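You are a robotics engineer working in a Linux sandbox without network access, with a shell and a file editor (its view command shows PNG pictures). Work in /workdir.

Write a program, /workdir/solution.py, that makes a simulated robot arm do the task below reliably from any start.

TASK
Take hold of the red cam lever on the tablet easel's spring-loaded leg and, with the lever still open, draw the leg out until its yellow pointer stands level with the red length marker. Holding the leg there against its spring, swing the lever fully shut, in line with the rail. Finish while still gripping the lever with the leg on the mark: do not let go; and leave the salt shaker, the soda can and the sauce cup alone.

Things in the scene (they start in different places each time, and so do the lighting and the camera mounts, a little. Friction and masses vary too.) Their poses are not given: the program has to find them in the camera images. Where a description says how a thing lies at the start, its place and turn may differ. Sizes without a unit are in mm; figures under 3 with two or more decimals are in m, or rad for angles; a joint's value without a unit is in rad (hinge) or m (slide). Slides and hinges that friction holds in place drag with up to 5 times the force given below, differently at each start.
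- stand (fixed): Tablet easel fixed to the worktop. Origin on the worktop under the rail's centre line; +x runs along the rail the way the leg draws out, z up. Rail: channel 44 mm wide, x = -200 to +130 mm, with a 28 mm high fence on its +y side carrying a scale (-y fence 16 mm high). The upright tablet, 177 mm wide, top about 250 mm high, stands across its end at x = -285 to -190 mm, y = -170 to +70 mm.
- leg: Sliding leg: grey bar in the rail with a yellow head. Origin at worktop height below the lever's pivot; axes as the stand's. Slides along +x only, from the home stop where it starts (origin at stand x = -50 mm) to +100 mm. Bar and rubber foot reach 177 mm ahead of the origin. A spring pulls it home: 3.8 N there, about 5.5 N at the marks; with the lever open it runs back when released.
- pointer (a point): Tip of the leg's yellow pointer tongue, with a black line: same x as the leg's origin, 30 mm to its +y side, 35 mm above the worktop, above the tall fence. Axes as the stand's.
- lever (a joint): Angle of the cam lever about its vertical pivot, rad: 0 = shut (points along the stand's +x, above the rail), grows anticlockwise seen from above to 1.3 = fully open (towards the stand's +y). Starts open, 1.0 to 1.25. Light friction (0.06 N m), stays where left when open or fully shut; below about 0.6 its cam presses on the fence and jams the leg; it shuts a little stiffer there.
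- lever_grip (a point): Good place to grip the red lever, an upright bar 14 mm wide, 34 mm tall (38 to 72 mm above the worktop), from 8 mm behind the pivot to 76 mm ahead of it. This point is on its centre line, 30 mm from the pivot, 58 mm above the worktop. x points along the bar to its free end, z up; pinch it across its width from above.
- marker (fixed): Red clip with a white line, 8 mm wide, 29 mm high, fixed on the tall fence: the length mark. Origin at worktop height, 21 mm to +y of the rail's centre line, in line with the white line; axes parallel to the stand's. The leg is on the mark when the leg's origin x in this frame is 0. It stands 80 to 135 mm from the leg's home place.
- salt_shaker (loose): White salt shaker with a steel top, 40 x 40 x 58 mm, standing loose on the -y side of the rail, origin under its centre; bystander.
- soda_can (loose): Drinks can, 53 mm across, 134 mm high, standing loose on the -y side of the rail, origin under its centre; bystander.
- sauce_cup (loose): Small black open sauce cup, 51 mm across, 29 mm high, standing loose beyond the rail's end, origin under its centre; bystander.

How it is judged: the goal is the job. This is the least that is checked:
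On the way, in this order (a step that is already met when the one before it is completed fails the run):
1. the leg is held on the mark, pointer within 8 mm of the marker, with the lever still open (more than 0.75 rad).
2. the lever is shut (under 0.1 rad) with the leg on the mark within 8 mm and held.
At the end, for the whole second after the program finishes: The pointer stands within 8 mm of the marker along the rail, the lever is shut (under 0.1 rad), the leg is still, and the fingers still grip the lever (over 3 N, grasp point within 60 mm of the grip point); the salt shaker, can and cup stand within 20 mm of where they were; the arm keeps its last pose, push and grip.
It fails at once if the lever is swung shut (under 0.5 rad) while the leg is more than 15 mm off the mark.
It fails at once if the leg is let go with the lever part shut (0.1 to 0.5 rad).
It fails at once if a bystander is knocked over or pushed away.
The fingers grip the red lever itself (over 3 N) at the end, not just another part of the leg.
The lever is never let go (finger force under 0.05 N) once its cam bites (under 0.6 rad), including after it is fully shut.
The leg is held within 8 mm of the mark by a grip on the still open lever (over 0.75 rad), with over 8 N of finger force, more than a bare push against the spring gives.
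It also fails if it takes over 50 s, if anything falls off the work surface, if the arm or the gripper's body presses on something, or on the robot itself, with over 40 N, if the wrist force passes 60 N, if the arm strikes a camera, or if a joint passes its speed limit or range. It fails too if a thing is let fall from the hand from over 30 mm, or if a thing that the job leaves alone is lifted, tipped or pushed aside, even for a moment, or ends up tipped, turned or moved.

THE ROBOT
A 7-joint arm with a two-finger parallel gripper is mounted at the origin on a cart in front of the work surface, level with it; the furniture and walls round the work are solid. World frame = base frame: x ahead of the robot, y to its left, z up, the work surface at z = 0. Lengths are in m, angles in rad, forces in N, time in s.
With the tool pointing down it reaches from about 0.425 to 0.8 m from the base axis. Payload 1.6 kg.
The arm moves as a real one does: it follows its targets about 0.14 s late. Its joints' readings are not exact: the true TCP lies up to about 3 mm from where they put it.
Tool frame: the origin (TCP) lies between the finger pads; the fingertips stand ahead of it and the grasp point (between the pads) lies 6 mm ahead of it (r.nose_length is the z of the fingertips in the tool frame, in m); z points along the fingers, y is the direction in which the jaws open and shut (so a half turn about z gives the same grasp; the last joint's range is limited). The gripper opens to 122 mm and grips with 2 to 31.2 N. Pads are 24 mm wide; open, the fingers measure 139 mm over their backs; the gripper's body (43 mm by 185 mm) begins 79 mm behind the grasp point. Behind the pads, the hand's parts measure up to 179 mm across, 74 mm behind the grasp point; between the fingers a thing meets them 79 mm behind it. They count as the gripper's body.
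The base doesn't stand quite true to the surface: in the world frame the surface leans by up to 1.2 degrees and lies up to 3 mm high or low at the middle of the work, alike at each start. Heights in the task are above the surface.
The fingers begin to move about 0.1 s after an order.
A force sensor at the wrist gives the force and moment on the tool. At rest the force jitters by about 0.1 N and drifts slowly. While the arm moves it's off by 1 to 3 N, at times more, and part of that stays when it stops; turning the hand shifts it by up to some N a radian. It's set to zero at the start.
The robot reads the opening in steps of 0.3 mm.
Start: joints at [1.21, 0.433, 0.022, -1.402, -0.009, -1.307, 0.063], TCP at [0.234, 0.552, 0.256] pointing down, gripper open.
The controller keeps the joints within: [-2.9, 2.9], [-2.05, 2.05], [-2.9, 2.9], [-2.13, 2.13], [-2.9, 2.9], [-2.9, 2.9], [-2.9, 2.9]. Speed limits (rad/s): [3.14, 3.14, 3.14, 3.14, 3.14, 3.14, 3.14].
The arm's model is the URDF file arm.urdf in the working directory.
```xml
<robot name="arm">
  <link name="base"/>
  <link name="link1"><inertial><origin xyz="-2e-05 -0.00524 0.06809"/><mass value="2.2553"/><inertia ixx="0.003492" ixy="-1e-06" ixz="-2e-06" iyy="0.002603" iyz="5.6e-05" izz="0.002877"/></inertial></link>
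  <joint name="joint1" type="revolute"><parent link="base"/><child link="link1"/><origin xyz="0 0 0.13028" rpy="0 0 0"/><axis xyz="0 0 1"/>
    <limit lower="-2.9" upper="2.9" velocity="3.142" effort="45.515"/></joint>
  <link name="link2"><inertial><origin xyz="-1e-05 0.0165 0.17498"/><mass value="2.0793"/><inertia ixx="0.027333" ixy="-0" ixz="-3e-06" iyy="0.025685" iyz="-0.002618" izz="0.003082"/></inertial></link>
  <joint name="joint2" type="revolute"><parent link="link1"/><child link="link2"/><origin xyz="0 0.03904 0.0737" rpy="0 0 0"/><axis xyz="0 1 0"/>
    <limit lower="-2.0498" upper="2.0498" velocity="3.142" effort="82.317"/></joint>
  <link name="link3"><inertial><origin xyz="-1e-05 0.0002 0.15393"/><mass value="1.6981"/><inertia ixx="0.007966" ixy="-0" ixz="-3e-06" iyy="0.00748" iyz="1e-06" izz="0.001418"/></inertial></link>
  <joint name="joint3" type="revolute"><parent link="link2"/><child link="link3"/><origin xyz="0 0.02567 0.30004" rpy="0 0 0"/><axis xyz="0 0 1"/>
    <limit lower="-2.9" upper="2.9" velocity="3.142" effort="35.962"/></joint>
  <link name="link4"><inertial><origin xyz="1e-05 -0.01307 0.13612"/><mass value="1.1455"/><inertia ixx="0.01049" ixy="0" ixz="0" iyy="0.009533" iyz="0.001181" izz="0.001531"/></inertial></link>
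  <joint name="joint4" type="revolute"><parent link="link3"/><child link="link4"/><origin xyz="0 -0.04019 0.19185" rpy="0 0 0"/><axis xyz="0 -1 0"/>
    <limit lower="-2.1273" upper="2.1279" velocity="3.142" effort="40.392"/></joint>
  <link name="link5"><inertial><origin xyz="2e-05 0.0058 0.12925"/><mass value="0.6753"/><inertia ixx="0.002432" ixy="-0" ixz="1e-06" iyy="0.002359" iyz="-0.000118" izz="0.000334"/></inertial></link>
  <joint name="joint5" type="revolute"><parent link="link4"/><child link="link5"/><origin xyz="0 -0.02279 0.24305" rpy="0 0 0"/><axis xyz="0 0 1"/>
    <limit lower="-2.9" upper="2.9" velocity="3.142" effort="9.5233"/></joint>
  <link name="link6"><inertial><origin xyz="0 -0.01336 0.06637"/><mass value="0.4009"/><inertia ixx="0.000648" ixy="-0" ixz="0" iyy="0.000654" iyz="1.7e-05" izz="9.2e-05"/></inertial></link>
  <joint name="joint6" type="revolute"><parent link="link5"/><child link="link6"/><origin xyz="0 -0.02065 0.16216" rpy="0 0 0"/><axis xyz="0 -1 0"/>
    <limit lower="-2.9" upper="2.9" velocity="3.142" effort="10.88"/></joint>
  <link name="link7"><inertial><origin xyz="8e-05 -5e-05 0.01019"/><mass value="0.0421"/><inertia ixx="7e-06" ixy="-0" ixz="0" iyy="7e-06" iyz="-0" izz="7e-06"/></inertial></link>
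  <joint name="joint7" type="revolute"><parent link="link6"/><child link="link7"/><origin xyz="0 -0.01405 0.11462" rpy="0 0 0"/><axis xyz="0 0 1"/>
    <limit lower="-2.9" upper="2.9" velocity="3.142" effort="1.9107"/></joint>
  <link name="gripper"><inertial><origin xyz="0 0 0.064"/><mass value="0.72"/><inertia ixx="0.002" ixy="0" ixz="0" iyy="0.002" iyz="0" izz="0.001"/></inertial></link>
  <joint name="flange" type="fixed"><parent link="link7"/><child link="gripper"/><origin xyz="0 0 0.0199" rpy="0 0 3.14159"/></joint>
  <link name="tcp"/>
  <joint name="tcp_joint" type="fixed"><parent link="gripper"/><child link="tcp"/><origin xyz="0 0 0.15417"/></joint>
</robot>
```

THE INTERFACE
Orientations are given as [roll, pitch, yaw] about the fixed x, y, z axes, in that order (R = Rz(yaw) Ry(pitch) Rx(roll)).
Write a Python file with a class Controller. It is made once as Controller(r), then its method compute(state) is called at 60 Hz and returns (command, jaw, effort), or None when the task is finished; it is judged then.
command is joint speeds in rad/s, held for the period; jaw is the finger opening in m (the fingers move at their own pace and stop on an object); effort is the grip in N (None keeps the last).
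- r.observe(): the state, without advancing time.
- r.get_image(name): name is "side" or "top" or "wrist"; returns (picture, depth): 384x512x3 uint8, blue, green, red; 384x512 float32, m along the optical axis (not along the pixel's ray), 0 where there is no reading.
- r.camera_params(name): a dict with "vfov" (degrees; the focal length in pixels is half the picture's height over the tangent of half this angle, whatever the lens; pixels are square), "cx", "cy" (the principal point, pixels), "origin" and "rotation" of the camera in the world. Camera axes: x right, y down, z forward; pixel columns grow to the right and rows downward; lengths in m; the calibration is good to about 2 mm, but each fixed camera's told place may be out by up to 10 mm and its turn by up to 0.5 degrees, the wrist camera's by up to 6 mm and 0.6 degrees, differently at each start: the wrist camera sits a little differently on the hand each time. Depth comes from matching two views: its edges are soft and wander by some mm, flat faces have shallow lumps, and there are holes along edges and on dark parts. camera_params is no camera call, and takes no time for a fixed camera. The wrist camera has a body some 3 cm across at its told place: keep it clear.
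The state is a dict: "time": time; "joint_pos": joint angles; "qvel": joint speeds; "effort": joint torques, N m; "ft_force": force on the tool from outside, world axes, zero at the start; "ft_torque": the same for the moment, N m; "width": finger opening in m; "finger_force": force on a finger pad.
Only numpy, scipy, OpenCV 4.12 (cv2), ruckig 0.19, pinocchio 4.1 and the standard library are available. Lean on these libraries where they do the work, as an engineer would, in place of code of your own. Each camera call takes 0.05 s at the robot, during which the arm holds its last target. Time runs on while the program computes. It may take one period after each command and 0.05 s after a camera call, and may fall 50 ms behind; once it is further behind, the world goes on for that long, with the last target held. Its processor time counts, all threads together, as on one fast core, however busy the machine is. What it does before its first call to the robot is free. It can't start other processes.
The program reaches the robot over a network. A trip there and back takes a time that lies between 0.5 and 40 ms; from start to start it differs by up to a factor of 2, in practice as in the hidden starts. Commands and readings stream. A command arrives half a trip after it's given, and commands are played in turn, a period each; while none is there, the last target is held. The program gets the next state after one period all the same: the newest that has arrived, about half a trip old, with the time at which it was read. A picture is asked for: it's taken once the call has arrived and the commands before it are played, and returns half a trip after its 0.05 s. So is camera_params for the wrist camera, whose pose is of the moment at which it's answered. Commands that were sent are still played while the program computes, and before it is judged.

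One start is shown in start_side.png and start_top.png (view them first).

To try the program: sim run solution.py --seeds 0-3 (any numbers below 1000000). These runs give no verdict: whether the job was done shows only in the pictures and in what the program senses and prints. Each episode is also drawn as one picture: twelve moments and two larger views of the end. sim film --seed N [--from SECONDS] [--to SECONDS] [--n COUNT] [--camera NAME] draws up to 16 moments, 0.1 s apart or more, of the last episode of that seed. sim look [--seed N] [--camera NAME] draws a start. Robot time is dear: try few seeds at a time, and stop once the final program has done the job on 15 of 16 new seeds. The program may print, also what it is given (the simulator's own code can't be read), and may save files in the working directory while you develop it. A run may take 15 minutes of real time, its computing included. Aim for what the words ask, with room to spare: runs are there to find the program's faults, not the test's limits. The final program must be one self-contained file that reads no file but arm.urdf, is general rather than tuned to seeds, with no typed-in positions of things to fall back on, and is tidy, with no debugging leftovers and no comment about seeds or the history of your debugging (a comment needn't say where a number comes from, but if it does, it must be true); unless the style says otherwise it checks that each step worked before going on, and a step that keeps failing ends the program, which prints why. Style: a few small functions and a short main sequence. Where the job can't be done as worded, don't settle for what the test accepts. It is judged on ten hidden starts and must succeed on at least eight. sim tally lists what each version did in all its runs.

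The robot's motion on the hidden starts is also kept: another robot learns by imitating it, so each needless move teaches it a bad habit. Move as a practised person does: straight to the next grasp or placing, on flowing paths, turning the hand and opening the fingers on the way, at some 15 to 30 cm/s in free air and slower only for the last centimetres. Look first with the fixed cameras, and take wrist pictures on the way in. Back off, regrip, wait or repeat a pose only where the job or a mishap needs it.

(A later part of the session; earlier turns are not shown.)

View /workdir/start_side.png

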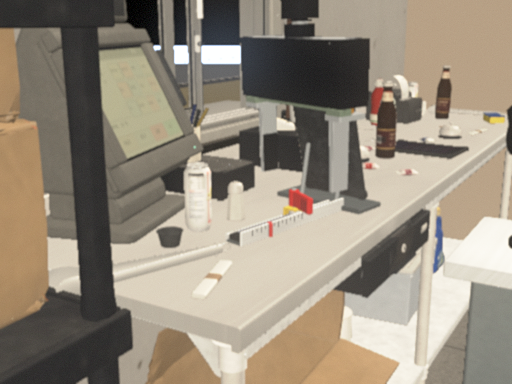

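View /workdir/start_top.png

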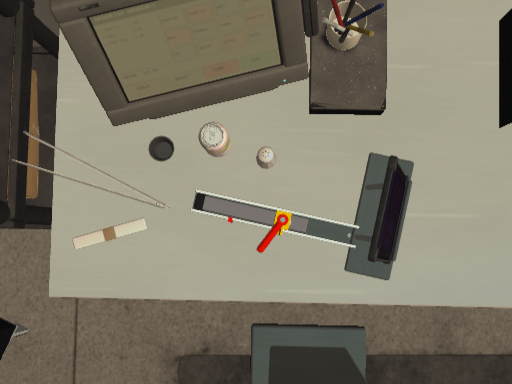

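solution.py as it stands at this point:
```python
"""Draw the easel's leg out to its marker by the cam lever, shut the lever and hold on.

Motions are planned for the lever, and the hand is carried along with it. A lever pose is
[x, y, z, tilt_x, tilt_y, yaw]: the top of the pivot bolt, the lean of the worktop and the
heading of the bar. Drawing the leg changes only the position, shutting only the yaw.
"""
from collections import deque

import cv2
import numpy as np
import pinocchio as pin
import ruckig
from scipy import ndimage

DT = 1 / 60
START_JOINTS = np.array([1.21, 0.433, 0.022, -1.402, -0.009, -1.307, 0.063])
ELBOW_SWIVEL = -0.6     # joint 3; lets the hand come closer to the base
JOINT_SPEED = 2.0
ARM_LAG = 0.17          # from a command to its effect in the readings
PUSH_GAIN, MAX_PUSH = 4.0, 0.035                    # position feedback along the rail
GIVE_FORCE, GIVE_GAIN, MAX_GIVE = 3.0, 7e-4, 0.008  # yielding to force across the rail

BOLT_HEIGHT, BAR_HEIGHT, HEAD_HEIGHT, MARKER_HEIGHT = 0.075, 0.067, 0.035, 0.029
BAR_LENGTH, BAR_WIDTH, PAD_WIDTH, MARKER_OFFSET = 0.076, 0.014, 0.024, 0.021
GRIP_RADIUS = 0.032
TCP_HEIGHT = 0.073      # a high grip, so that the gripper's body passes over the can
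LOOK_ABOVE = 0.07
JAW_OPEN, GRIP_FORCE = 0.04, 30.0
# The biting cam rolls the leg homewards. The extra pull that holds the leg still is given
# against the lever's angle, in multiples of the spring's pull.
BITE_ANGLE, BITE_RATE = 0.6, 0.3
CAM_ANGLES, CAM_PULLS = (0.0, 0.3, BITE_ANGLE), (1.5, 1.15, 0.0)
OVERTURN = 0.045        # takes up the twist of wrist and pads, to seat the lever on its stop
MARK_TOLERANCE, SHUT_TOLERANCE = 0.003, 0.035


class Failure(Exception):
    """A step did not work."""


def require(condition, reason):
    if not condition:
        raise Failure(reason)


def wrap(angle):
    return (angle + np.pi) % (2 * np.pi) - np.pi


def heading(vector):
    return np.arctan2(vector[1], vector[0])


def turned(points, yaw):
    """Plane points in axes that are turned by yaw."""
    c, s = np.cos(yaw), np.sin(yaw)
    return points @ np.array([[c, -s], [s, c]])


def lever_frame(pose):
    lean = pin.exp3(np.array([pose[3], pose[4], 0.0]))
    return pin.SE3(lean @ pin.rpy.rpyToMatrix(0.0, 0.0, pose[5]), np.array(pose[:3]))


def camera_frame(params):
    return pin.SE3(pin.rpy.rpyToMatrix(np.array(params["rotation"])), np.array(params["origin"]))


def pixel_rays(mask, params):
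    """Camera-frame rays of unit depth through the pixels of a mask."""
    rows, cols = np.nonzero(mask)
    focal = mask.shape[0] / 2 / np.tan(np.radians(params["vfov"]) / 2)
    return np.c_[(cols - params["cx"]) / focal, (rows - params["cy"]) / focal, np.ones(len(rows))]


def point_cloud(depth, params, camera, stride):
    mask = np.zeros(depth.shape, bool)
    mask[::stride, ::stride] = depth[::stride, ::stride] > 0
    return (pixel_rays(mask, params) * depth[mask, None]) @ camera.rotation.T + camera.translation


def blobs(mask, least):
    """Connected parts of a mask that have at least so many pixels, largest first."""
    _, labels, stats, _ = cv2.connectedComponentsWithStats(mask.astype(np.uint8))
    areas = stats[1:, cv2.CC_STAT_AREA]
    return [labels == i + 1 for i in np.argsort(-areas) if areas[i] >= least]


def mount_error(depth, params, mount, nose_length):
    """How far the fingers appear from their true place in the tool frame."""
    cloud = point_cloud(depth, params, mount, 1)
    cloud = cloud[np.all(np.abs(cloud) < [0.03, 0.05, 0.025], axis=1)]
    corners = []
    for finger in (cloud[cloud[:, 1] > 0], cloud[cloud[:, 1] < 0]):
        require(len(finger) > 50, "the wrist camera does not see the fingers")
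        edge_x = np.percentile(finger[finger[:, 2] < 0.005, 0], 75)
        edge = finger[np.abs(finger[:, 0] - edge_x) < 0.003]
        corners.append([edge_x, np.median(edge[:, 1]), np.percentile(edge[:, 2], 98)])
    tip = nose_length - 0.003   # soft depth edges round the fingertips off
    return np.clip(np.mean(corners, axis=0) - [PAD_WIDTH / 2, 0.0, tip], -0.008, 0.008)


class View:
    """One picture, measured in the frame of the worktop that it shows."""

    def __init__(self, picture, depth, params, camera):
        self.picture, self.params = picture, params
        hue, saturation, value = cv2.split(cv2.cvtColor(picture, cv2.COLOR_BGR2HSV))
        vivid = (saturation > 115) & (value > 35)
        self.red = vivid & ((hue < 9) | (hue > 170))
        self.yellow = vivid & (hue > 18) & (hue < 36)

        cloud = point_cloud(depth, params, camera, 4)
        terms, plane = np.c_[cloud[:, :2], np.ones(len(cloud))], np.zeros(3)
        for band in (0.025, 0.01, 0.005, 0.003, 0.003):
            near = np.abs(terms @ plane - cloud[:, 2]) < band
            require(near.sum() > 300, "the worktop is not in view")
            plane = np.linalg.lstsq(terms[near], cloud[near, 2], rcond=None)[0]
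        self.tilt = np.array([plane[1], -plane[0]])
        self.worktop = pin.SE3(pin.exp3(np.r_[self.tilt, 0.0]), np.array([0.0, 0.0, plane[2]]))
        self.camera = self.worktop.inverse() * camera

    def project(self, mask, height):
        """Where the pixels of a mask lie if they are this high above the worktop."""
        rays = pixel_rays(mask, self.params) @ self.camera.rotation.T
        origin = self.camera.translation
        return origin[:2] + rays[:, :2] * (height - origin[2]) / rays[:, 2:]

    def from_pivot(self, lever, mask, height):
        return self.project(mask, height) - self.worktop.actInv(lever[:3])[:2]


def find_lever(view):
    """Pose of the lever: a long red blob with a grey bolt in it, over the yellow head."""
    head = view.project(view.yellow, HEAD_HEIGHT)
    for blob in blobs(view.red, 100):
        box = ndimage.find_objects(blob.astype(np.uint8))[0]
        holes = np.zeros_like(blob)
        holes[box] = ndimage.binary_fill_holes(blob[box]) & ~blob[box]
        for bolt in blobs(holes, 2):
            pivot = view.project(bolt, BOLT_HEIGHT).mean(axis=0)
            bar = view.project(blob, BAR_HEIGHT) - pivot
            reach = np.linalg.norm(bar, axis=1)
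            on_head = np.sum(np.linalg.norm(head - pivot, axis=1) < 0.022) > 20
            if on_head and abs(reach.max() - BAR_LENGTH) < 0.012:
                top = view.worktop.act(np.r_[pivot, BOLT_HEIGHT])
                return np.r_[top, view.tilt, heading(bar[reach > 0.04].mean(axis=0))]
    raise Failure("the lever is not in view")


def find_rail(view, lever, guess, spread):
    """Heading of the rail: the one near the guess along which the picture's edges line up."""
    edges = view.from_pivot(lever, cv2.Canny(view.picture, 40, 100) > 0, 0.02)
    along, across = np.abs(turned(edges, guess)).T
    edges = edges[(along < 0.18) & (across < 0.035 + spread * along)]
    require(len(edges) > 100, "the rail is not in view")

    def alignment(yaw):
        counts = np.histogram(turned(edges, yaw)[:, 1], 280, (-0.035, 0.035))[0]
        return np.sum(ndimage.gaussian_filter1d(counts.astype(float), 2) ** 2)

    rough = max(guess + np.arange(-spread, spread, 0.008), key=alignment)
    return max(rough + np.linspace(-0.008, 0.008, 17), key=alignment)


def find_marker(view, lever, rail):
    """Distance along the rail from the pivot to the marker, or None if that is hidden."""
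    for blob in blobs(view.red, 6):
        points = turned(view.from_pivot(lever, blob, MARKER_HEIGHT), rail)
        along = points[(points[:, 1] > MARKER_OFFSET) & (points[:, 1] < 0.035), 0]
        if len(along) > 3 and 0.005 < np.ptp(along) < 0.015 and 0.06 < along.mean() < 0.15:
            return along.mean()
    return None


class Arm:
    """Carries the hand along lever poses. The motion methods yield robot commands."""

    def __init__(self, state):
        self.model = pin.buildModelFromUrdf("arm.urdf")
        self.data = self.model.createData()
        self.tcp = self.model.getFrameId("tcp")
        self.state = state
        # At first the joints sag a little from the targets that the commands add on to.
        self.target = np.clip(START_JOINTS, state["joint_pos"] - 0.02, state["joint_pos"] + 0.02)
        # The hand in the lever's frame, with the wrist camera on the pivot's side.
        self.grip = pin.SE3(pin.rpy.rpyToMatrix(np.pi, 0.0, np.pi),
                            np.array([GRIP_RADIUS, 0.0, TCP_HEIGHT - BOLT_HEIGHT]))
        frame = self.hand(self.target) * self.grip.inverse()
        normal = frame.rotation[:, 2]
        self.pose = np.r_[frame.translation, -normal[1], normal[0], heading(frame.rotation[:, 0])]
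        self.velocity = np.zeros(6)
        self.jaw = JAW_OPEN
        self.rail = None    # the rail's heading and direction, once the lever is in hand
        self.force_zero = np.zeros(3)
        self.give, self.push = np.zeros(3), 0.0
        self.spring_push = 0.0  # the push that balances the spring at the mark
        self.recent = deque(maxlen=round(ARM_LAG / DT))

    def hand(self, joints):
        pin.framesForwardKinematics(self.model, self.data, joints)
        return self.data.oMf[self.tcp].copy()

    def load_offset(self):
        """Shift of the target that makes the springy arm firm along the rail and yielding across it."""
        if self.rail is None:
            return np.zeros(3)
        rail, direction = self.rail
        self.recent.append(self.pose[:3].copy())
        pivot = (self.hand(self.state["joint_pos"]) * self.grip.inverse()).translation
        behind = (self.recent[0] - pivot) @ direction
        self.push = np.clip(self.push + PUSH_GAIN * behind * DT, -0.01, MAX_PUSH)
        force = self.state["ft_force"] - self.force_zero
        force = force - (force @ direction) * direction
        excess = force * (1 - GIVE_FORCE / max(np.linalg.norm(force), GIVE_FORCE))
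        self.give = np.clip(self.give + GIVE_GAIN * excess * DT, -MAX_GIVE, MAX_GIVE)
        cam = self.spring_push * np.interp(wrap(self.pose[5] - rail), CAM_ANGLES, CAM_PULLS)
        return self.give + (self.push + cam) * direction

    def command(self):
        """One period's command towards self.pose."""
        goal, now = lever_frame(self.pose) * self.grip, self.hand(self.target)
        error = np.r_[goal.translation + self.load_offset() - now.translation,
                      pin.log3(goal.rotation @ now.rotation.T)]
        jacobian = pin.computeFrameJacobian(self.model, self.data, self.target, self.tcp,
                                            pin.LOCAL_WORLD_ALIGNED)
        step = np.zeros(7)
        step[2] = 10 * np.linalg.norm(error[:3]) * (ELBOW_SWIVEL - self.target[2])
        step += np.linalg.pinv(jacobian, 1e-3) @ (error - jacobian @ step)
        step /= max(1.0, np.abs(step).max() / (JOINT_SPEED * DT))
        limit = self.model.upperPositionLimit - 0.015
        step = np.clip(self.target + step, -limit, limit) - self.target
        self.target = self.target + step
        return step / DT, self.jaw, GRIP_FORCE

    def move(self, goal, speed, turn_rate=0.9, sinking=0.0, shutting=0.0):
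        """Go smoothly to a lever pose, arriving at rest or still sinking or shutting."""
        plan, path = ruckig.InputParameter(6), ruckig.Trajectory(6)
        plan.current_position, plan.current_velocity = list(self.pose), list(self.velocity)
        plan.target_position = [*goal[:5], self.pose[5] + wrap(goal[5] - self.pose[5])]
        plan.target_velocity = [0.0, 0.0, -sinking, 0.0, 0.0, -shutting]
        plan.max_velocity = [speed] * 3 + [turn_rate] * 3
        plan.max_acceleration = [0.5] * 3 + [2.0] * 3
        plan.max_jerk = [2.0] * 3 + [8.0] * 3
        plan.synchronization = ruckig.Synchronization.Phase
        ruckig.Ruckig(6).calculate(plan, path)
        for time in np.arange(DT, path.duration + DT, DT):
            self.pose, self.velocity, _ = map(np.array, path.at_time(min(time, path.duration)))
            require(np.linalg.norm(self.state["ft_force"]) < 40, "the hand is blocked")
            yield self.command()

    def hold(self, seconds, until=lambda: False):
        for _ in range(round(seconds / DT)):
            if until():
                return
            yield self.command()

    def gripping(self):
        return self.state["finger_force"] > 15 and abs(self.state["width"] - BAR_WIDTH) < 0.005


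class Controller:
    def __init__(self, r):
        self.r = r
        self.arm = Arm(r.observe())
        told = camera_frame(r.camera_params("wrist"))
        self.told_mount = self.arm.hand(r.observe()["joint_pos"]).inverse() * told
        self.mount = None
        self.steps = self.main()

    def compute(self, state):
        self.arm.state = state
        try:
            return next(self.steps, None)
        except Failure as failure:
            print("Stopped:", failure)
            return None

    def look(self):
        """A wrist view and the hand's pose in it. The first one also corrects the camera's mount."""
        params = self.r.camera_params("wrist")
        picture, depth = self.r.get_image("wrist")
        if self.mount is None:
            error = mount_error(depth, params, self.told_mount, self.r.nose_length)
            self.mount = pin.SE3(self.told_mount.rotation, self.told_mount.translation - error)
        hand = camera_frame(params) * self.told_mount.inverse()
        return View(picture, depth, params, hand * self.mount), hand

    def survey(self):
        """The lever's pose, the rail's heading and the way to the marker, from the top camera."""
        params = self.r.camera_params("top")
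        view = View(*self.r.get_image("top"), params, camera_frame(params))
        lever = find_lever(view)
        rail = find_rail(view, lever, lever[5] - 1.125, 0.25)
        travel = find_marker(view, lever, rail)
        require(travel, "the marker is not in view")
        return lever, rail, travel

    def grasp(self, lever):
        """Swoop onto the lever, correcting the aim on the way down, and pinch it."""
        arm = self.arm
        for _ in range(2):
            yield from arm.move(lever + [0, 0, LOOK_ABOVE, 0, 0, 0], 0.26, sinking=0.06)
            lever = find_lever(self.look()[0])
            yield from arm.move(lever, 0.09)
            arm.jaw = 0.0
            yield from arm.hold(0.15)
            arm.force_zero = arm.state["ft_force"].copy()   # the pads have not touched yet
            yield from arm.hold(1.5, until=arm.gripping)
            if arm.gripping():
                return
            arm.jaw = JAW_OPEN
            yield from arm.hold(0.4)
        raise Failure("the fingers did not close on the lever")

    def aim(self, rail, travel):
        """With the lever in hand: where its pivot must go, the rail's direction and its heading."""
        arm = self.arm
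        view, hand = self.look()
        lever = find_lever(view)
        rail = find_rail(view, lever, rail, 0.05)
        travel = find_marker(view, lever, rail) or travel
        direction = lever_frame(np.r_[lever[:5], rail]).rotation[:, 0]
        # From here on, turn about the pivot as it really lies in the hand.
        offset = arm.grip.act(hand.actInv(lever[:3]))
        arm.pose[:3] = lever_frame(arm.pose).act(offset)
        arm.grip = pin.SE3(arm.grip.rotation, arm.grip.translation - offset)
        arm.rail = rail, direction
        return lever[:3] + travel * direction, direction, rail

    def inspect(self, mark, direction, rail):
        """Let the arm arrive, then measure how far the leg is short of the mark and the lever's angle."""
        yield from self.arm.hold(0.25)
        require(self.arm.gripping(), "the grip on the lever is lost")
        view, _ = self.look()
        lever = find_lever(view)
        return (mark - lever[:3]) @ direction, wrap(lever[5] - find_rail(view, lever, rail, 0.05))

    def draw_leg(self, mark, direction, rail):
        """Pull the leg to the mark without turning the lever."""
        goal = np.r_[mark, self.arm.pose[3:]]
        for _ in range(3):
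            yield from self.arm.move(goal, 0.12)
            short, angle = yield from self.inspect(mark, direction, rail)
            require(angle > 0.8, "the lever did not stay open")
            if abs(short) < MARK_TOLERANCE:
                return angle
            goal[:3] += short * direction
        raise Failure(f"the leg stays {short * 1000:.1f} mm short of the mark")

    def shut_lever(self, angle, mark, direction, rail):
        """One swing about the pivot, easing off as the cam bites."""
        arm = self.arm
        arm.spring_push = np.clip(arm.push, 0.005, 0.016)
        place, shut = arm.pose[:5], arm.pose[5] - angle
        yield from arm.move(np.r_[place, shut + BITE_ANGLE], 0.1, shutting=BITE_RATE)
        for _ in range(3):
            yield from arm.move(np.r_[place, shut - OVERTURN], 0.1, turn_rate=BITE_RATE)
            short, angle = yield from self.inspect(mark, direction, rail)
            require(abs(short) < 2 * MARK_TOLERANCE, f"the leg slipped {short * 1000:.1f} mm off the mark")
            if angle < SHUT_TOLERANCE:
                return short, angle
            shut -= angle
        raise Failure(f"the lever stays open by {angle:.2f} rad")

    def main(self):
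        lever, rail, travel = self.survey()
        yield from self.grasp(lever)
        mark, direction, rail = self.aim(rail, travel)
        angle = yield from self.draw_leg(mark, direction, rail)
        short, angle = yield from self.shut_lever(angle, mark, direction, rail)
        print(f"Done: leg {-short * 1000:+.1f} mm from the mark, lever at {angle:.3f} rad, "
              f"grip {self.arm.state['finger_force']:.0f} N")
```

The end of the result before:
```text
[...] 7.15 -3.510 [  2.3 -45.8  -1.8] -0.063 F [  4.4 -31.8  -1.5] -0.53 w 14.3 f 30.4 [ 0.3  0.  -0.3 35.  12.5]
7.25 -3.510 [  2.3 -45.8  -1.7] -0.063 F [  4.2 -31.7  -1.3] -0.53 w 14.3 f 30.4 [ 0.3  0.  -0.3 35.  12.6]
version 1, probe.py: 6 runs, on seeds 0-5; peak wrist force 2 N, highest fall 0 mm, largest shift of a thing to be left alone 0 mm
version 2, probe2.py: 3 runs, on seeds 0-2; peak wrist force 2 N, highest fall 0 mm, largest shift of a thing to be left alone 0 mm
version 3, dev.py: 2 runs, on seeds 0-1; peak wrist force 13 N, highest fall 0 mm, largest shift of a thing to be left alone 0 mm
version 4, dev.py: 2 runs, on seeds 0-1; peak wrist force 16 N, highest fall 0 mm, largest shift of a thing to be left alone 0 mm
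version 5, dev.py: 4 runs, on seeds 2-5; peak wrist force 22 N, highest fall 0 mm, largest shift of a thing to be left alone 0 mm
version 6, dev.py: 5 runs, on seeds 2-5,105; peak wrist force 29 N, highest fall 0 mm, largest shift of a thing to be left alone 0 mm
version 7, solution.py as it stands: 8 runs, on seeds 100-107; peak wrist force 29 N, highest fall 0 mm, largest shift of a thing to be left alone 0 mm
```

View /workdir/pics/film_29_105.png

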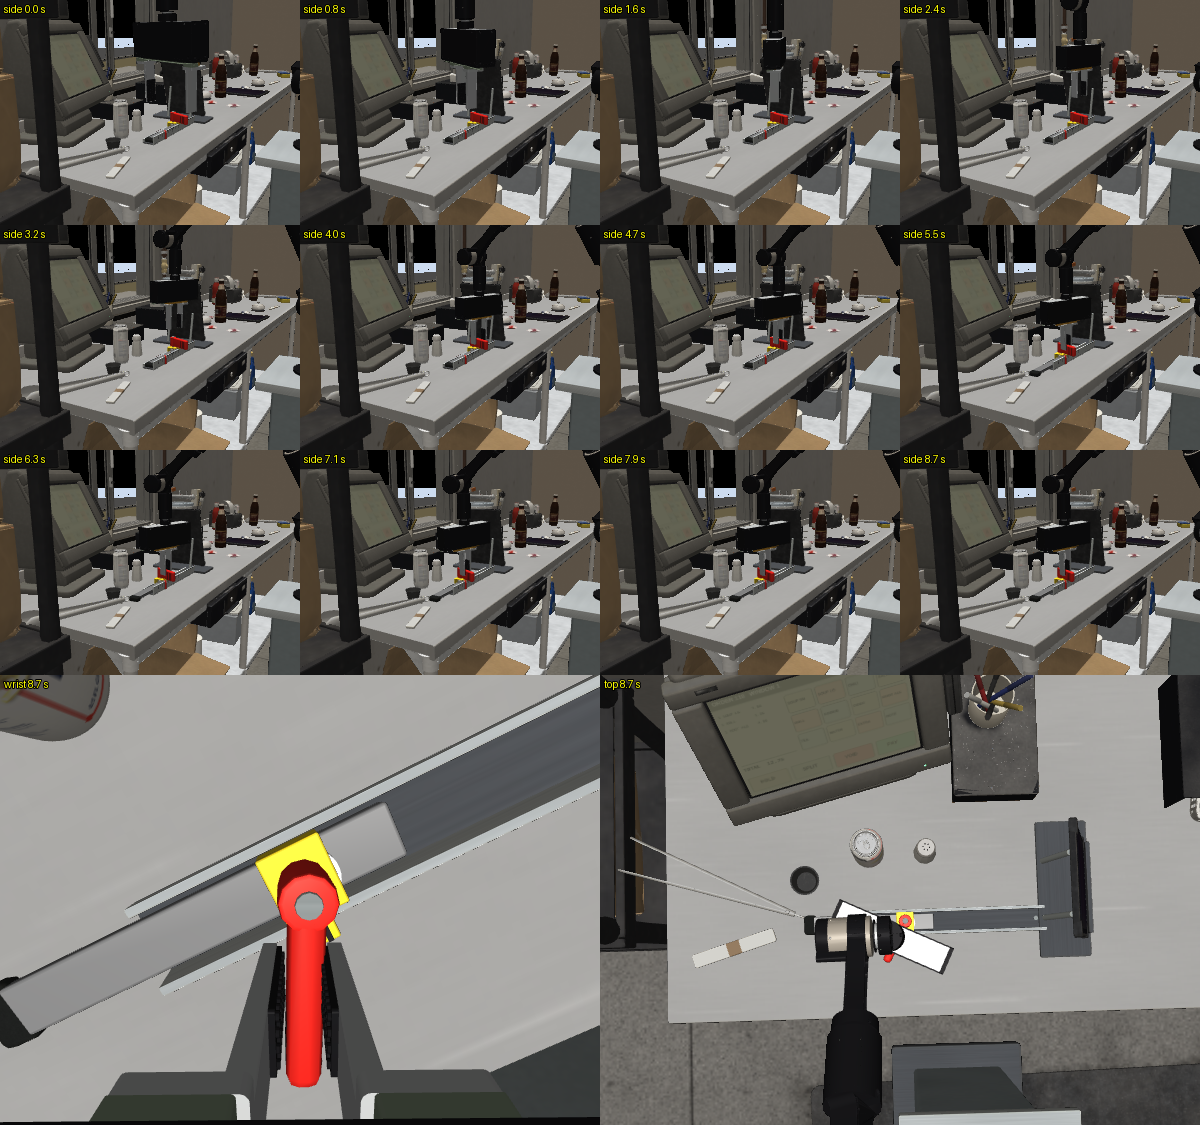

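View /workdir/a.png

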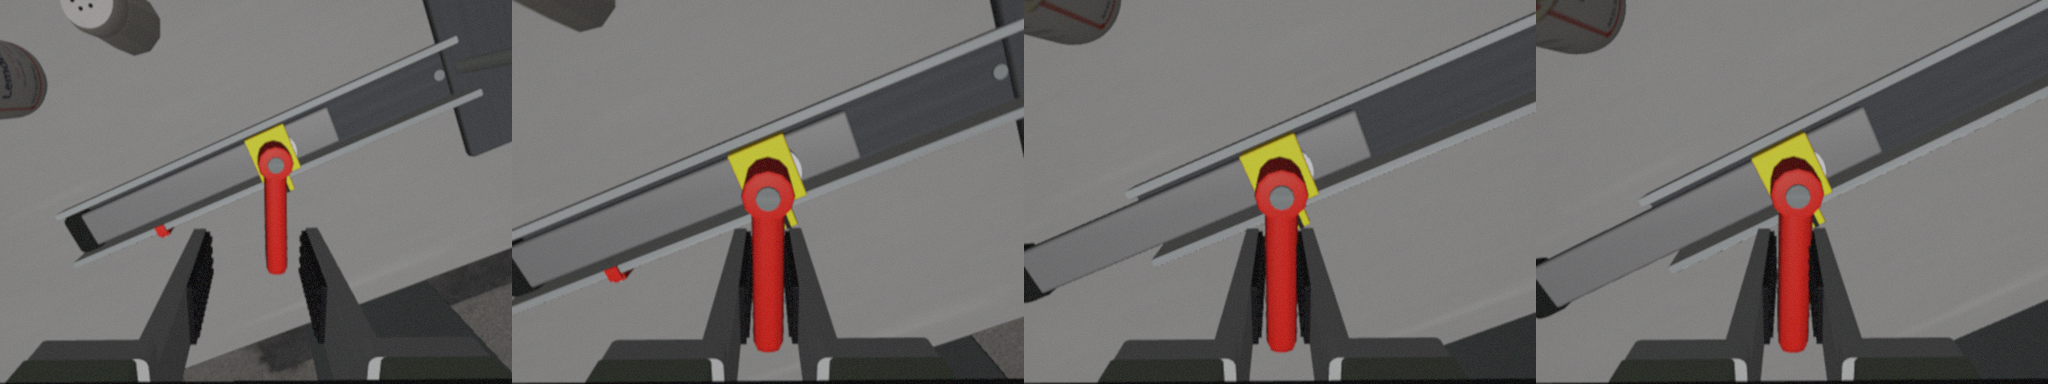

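```bash
cd /workdir; A=$(sim look --seed 105 --camera top | grep -o '/workdir[^ ]*png'); cp $A l.png; B=$(sim film --seed 105 --from 7 --n 1 --camera side| grep -o '/workdir[^ ]*png'); cp $B m.png; python3 - <<'E'
import cv2,numpy as np,pickle
a=cv2.imread('l.png');b=cv2.imread('m.png');print(a.shape,b.shape)
def c(i,x0,x1,y0,y1):
    h,w=i.shape[:2];return cv2.resize(i[int(y0*h):int(y1*h),int(x0*w):int(x1*w)],(1400,525),interpolation=cv2.INTER_CUBIC)
L,P,side=pickle.load(open('data/r_4443729.pkl','rb'))
cv2.imwrite('a.png',np.vstack([c(a,.2,.8,.4,.7),c(side,.3,.66,.54,.72)]))
print('drawn',np.linalg.norm(P[2][4][:3,3]-P[1][4][:3,3]))
E
```

View /workdir/a.png

```text
(384, 512, 3) (450, 1200, 3)
drawn 0.09592330805390684
```

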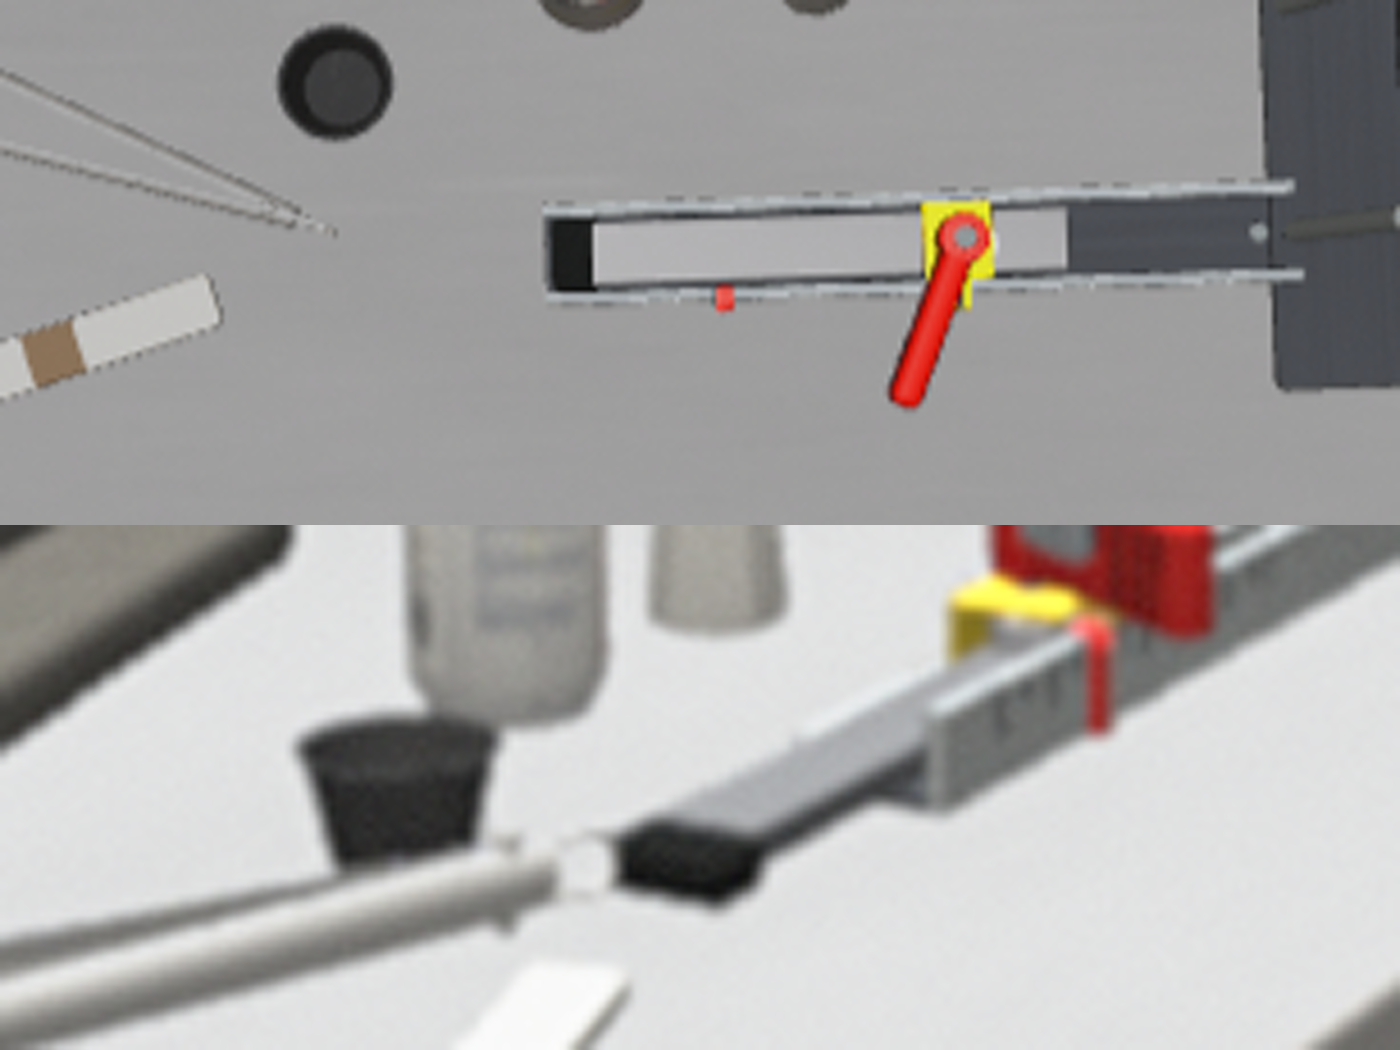

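```bash
cd /workdir; python3 - <<'E'
s=open('solution.py').read()
def rep(a,b):
    global s
    assert s.count(a)==1,a
    s=s.replace(a,b)
rep("MARK_TOLERANCE, SHUT_TOLERANCE = 0.003, 0.035\n","""MARK_TOLERANCE = 0.004  # the pointer's line is over the marker
SHUT_TOLERANCE = 0.035
BLOCKED_PULL = 10.0     # clearly more than the spring's pull
""")
rep("4.0, 0.035  ","4.0, 0.042  ")
rep("(self.push + cam) * direction","min(self.push + cam, MAX_PUSH) * direction")
rep('''            goal[:3] += short''','''            pull = (self.arm.force_zero - self.arm.state["ft_force"]) @ direction
            require(pull < BLOCKED_PULL, f"something blocks the leg {short * 1000:.1f} mm before the mark")
            goal[:3] += short''')
rep('''            require(abs(short) < 2 * MARK_TOLERANCE, f"the leg slipped {short * 1000:.1f} mm off the mark")
            if angle < SHUT_TOLERANCE:
''','''            if angle < SHUT_TOLERANCE:
                require(abs(short) < MARK_TOLERANCE, f"the leg slipped {short * 1000:.1f} mm off the mark")
''')
open('solution.py','w').write(s)
E
mkdir -p looks; for i in $(seq 300 359); do cp $(sim look --seed $i --camera top | grep -o '/workdir[^ ]*png') looks/$i.png; done
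cat > k.py <<'E'
from solution import *
import pickle,glob
(_,z),c=pickle.load(open('data/p_4570556.pkl','rb'))['top'];T=[]
for f in sorted(glob.glob('looks/*')):
    im=cv2.imread(f);v=View(im,z,c,camera_frame(c))
    try:
        l=find_lever(v);r=find_rail(v,l,l[5]-1.125,.25);t=find_marker(v,l,r);assert t
    except Exception as e: print(f,repr(e));continue
    if not(.96<wrap(l[5]-r)<1.29 and .076<t<.139):print(f,l[5]-r,t)
    P=np.array([v.camera.actInv(np.r_[l[:2]+turned(np.array(p),-r),.015]) for p in((.177,.016),(.177+t,.016),(.177+t,-.016),(.177,-.016))])
    u=P[:,:2]/P[:,2:]*192/np.tan(np.radians(c['vfov']/2))+[c['cx'],c['cy']]
    cv2.polylines(im,[u.round().astype('int32')],True,(255,0,0));im=cv2.resize(im[140:270,90:250],None,fx=1.25,fy=1.25);cv2.putText(im,f[6:9],(2,12),0,.45,(0,0,255));T.append(im)
T+=[T[0]*0]*(-len(T)%10);cv2.imwrite('a.png',np.vstack([np.hstack(T[i:i+10]) for i in range(0,len(T),10)]))
E
python3 k.py
```

View /workdir/a.png

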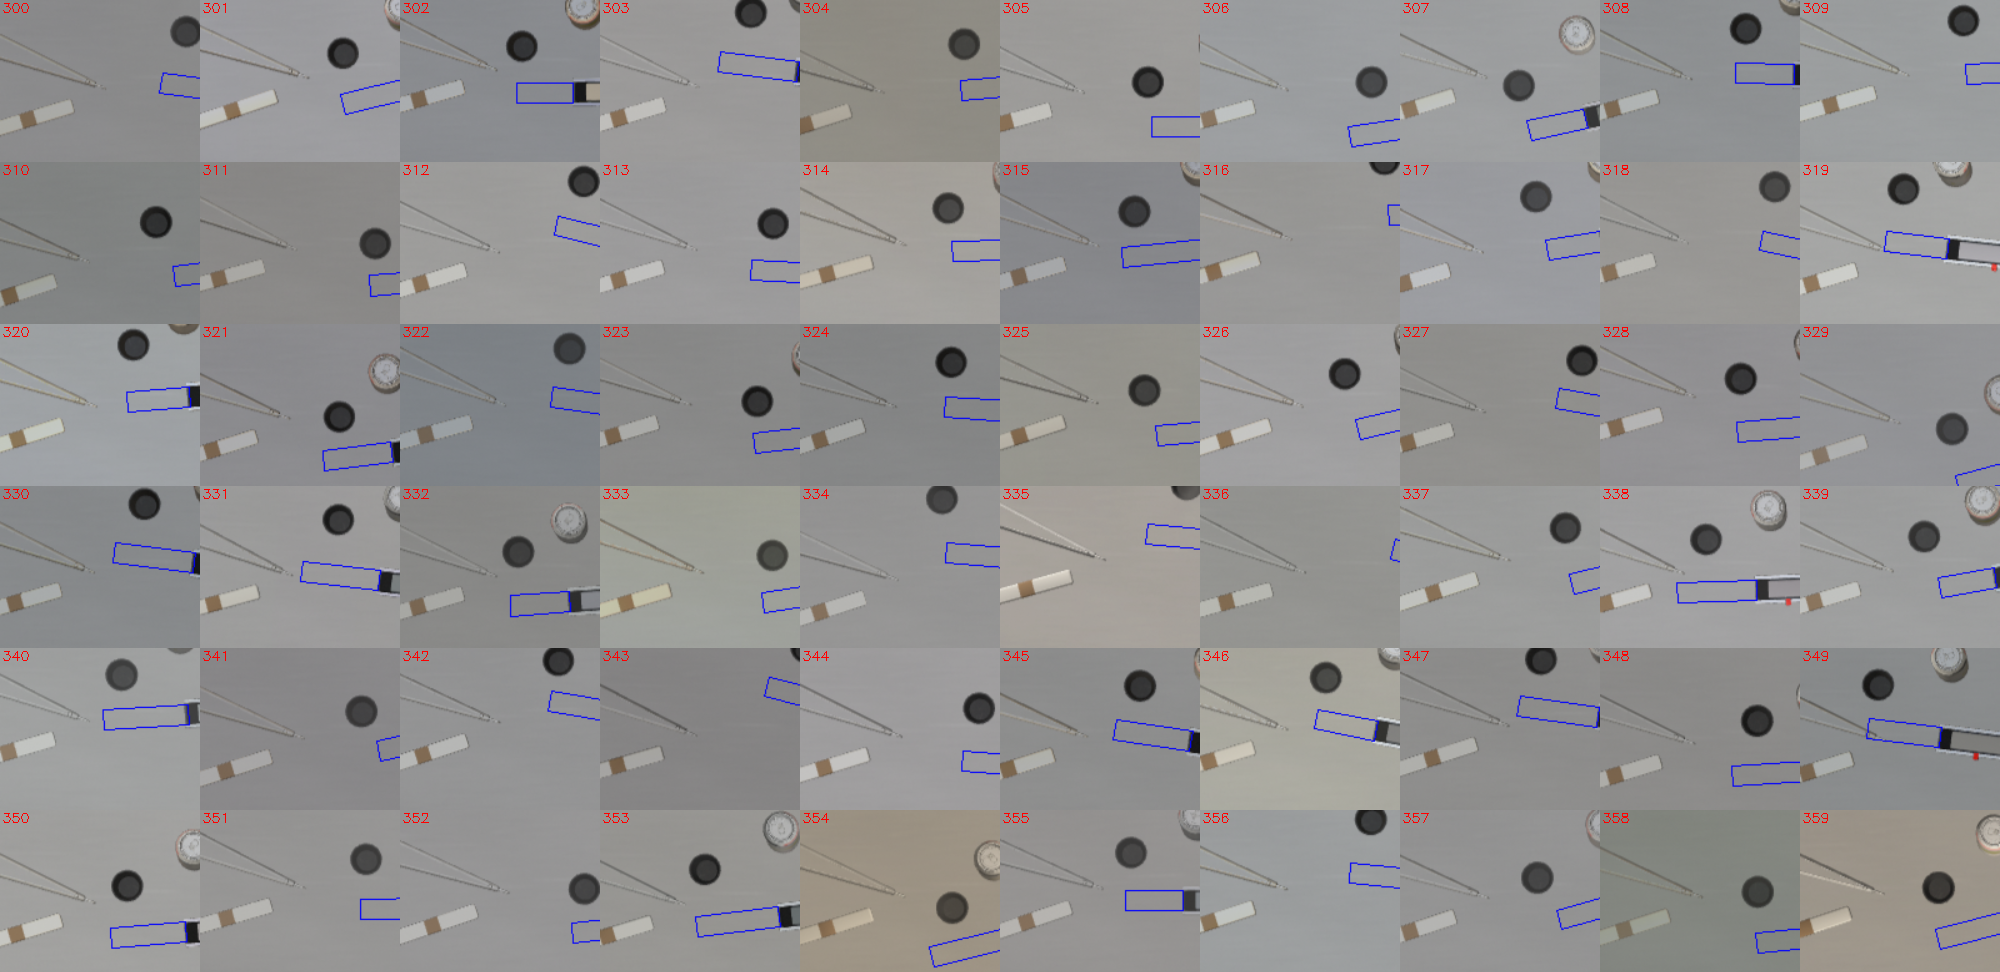

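```bash
cd /workdir; (sim run solution.py --seeds 105; sim run solution.py --seeds 200-207) | grep -v -e drawn -e printed
```

```text
seed 105: ran (7.19 s)
  peaks (forces smoothed over 0.04 s; joint_speed as a share of its limit): {'wrist_N': 12.1, 'joint_speed': 0.23}
    Stopped: something blocks the leg 5.5 mm before the mark
1 run
seed 200: ran (11.22 s)
  peaks (forces smoothed over 0.04 s; joint_speed as a share of its limit): {'wrist_N': 15.06, 'joint_speed': 0.23}
    Done: leg -0.4 mm from the mark, lever at -0.003 rad, grip 30 N
seed 201: ran (11.58 s)
  peaks (forces smoothed over 0.04 s; joint_speed as a share of its limit): {'wrist_N': 15.53, 'joint_speed': 0.26}
    Done: leg -0.5 mm from the mark, lever at -0.003 rad, grip 30 N
seed 202: ran (11.52 s)
  peaks (forces smoothed over 0.04 s; joint_speed as a share of its limit): {'wrist_N': 18.26, 'joint_speed': 0.24}
    Done: leg +0.9 mm from the mark, lever at -0.010 rad, grip 30 N
seed 203: ran (11.32 s)
  peaks (forces smoothed over 0.04 s; joint_speed as a share of its limit): {'wrist_N': 15.0, 'joint_speed': 0.23}
    Done: leg +1.5 mm from the mark, lever at -0.000 rad, grip 30 N
seed 204: ran (10.97 s)
  peaks (forces smoothed over 0.04 s; joint_speed as a share of its limit): {'wrist_N': 15.53, 'joint_speed': 0.23}
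    Done: leg +2.7 mm from the mark, lever at -0.007 rad, grip 30 N
seed 205: ran (11.65 s)
  peaks (forces smoothed over 0.04 s; joint_speed as a share of its limit): {'wrist_N': 15.33, 'joint_speed': 0.26}
    Done: leg +0.4 mm from the mark, lever at -0.013 rad, grip 30 N
seed 206: ran (11.87 s)
  peaks (forces smoothed over 0.04 s; joint_speed as a share of its limit): {'wrist_N': 17.21, 'joint_speed': 0.25}
    Done: leg -0.4 mm from the mark, lever at -0.007 rad, grip 30 N
seed 207: ran (11.67 s)
  peaks (forces smoothed over 0.04 s; joint_speed as a share of its limit): {'wrist_N': 14.9, 'joint_speed': 0.23}
    Done: leg -1.2 mm from the mark, lever at -0.006 rad, grip 30 N
8 run
```

```bash
cd /workdir; sim run solution.py --seeds 208-215 | grep -v -e drawn -e printed; sim tally | tail -2; python3 - <<'E'
import cv2,glob,numpy as np
T=[]
for s in range(200,216):
    i=cv2.resize(cv2.imread(glob.glob(f'pics/film_*_{s}.png')[0])[675:,:600],(480,360));cv2.putText(i,str(s),(420,20),0,.7,(0,0,255),2);T.append(i)
cv2.imwrite('a.png',np.vstack([np.hstack(T[i:i+4]) for i in range(0,16,4)]))
E
```

View /workdir/a.png

```text
seed 208: ran (11.48 s)
  peaks (forces smoothed over 0.04 s; joint_speed as a share of its limit): {'wrist_N': 18.6, 'joint_speed': 0.23}
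    Done: leg +1.2 mm from the mark, lever at -0.004 rad, grip 31 N
seed 209: ran (11.22 s)
  peaks (forces smoothed over 0.04 s; joint_speed as a share of its limit): {'wrist_N': 16.38, 'joint_speed': 0.24}
    Done: leg +2.1 mm from the mark, lever at -0.006 rad, grip 30 N
seed 210: ran (11.47 s)
  peaks (forces smoothed over 0.04 s; joint_speed as a share of its limit): {'wrist_N': 17.62, 'joint_speed': 0.24}
    Done: leg -1.9 mm from the mark, lever at -0.000 rad, grip 30 N
seed 211: ran (11.12 s)
  peaks (forces smoothed over 0.04 s; joint_speed as a share of its limit): {'wrist_N': 15.34, 'joint_speed': 0.3}
    Done: leg +0.7 mm from the mark, lever at -0.002 rad, grip 30 N
seed 212: ran (11.15 s)
  peaks (forces smoothed over 0.04 s; joint_speed as a share of its limit): {'wrist_N': 16.77, 'joint_speed': 0.22}
    Done: leg +0.3 mm from the mark, lever at -0.009 rad, grip 30 N
seed 213: ran (11.51 s)
  peaks (forces smoothed over 0.04 s; joint_speed as a share of its limit): {'wrist_N': 17.8, 'joint_speed': 0.24}
    Done: leg +0.2 mm from the mark, lever at -0.003 rad, grip 30 N
seed 214: ran (11.74 s)
  peaks (forces smoothed over 0.04 s; joint_speed as a share of its limit): {'wrist_N': 18.61, 'joint_speed': 0.25}
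    Done: leg +0.5 mm from the mark, lever at -0.001 rad, grip 30 N
seed 215: ran (11.45 s)
  peaks (forces smoothed over 0.04 s; joint_speed as a share of its limit): {'wrist_N': 15.52, 'joint_speed': 0.23}
    Done: leg +1.4 mm from the mark, lever at -0.001 rad, grip 30 N
8 run
version 7, solution.py: 8 runs, on seeds 100-107; peak wrist force 29 N, highest fall 0 mm, largest shift of a thing to be left alone 0 mm
version 8, solution.py as it stands: 17 runs, on seeds 105,200-215; peak wrist force 19 N, highest fall 0 mm, largest shift of a thing to be left alone 0 mm
```

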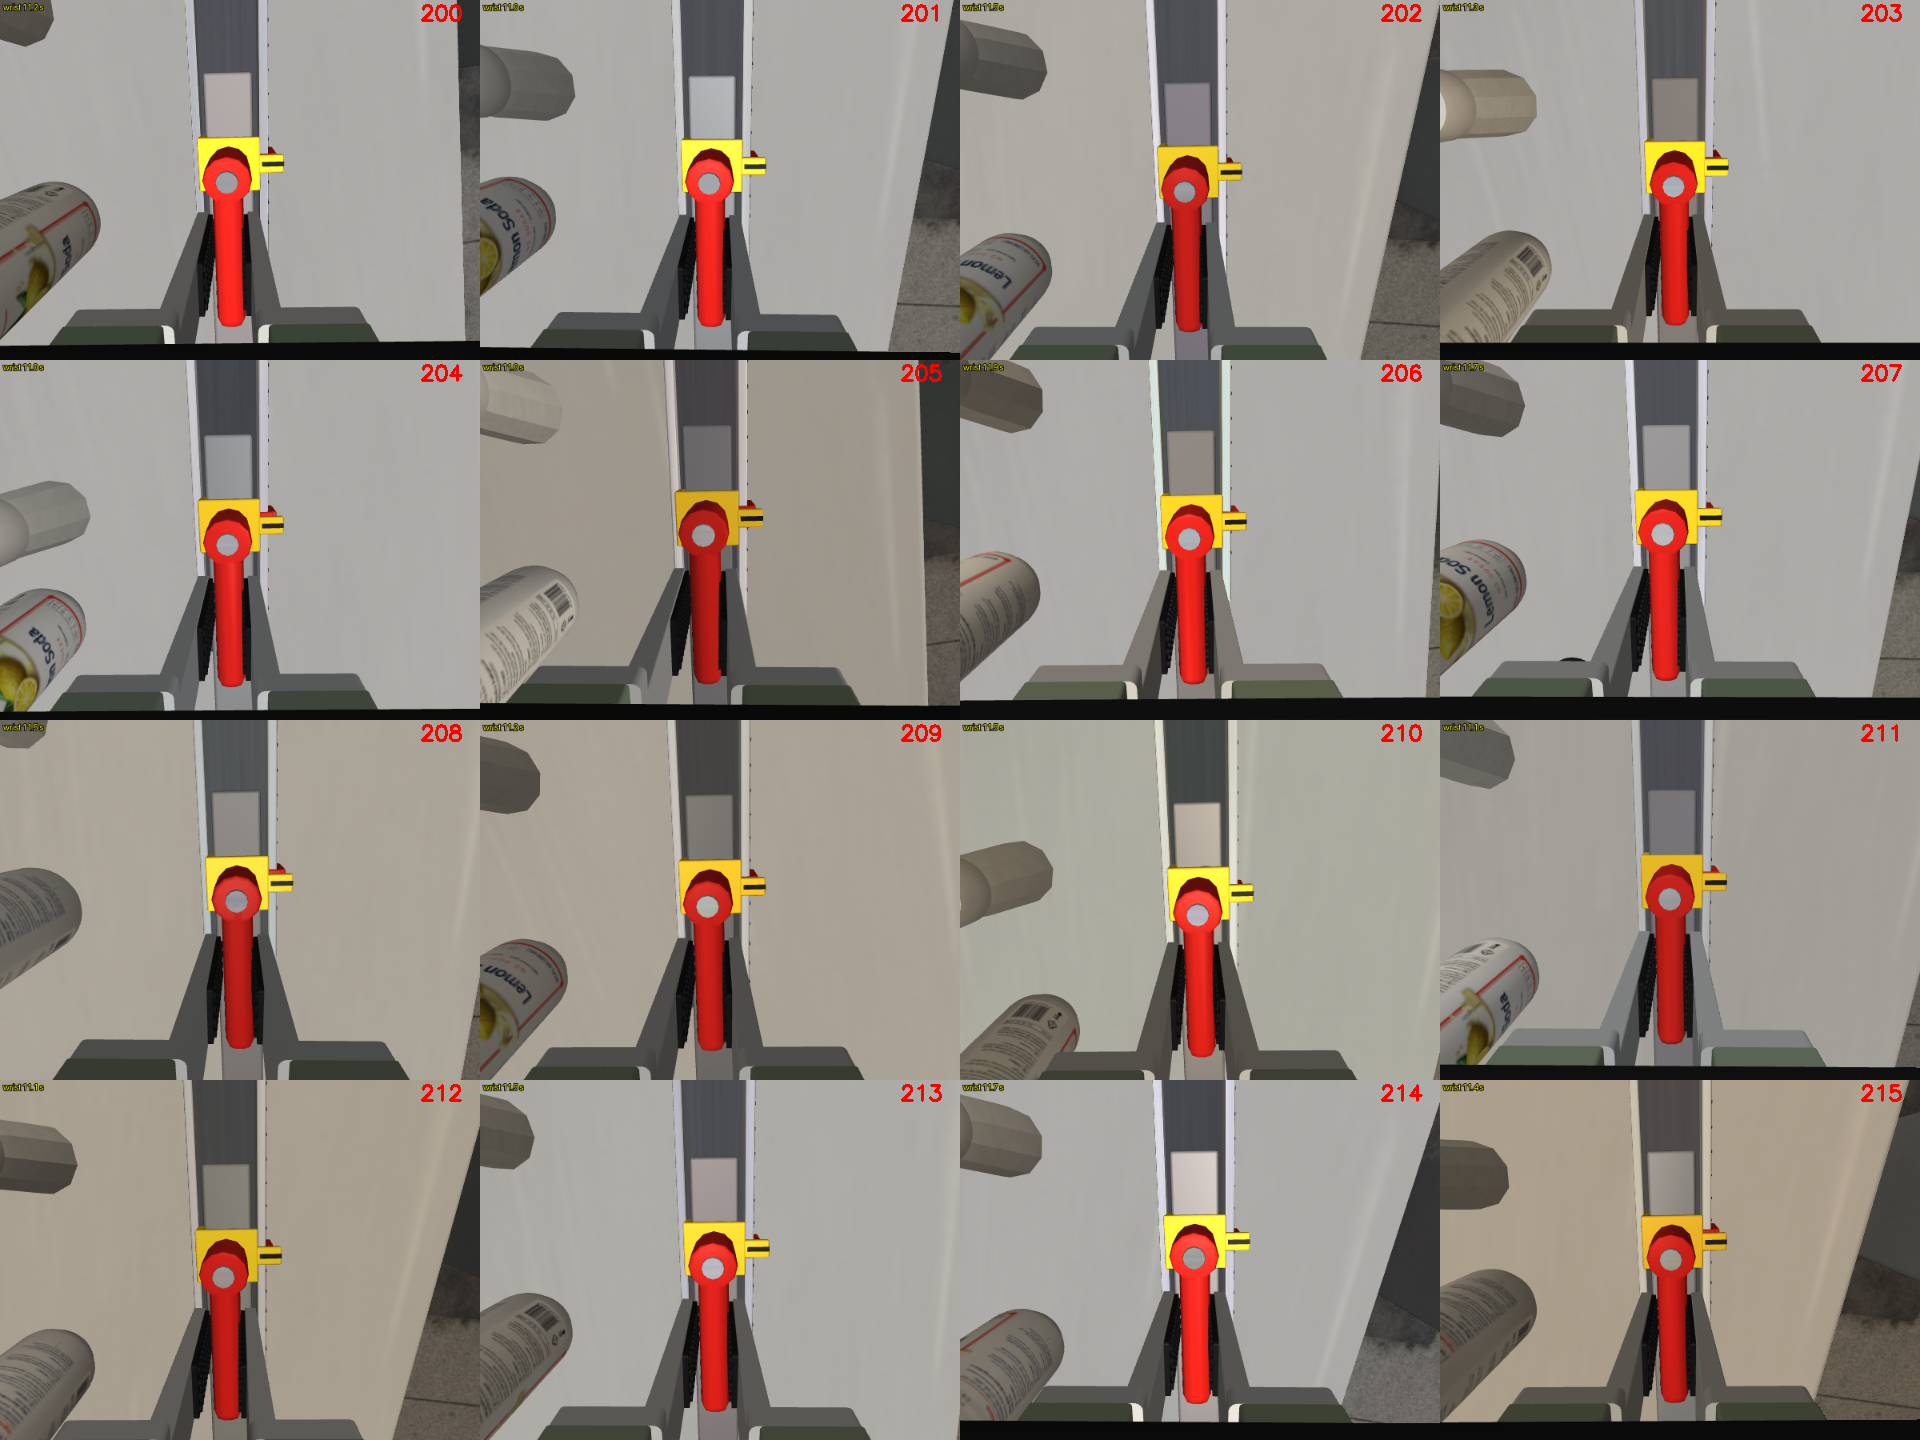

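```bash
cd /workdir; rm -rf data looks __pycache__ probe.py probe2.py dev.py tail.py [fgkstvw].py [abclm].png; ls
```

```text
arm.urdf
pics
solution.py
start_side.png
start_top.png
```

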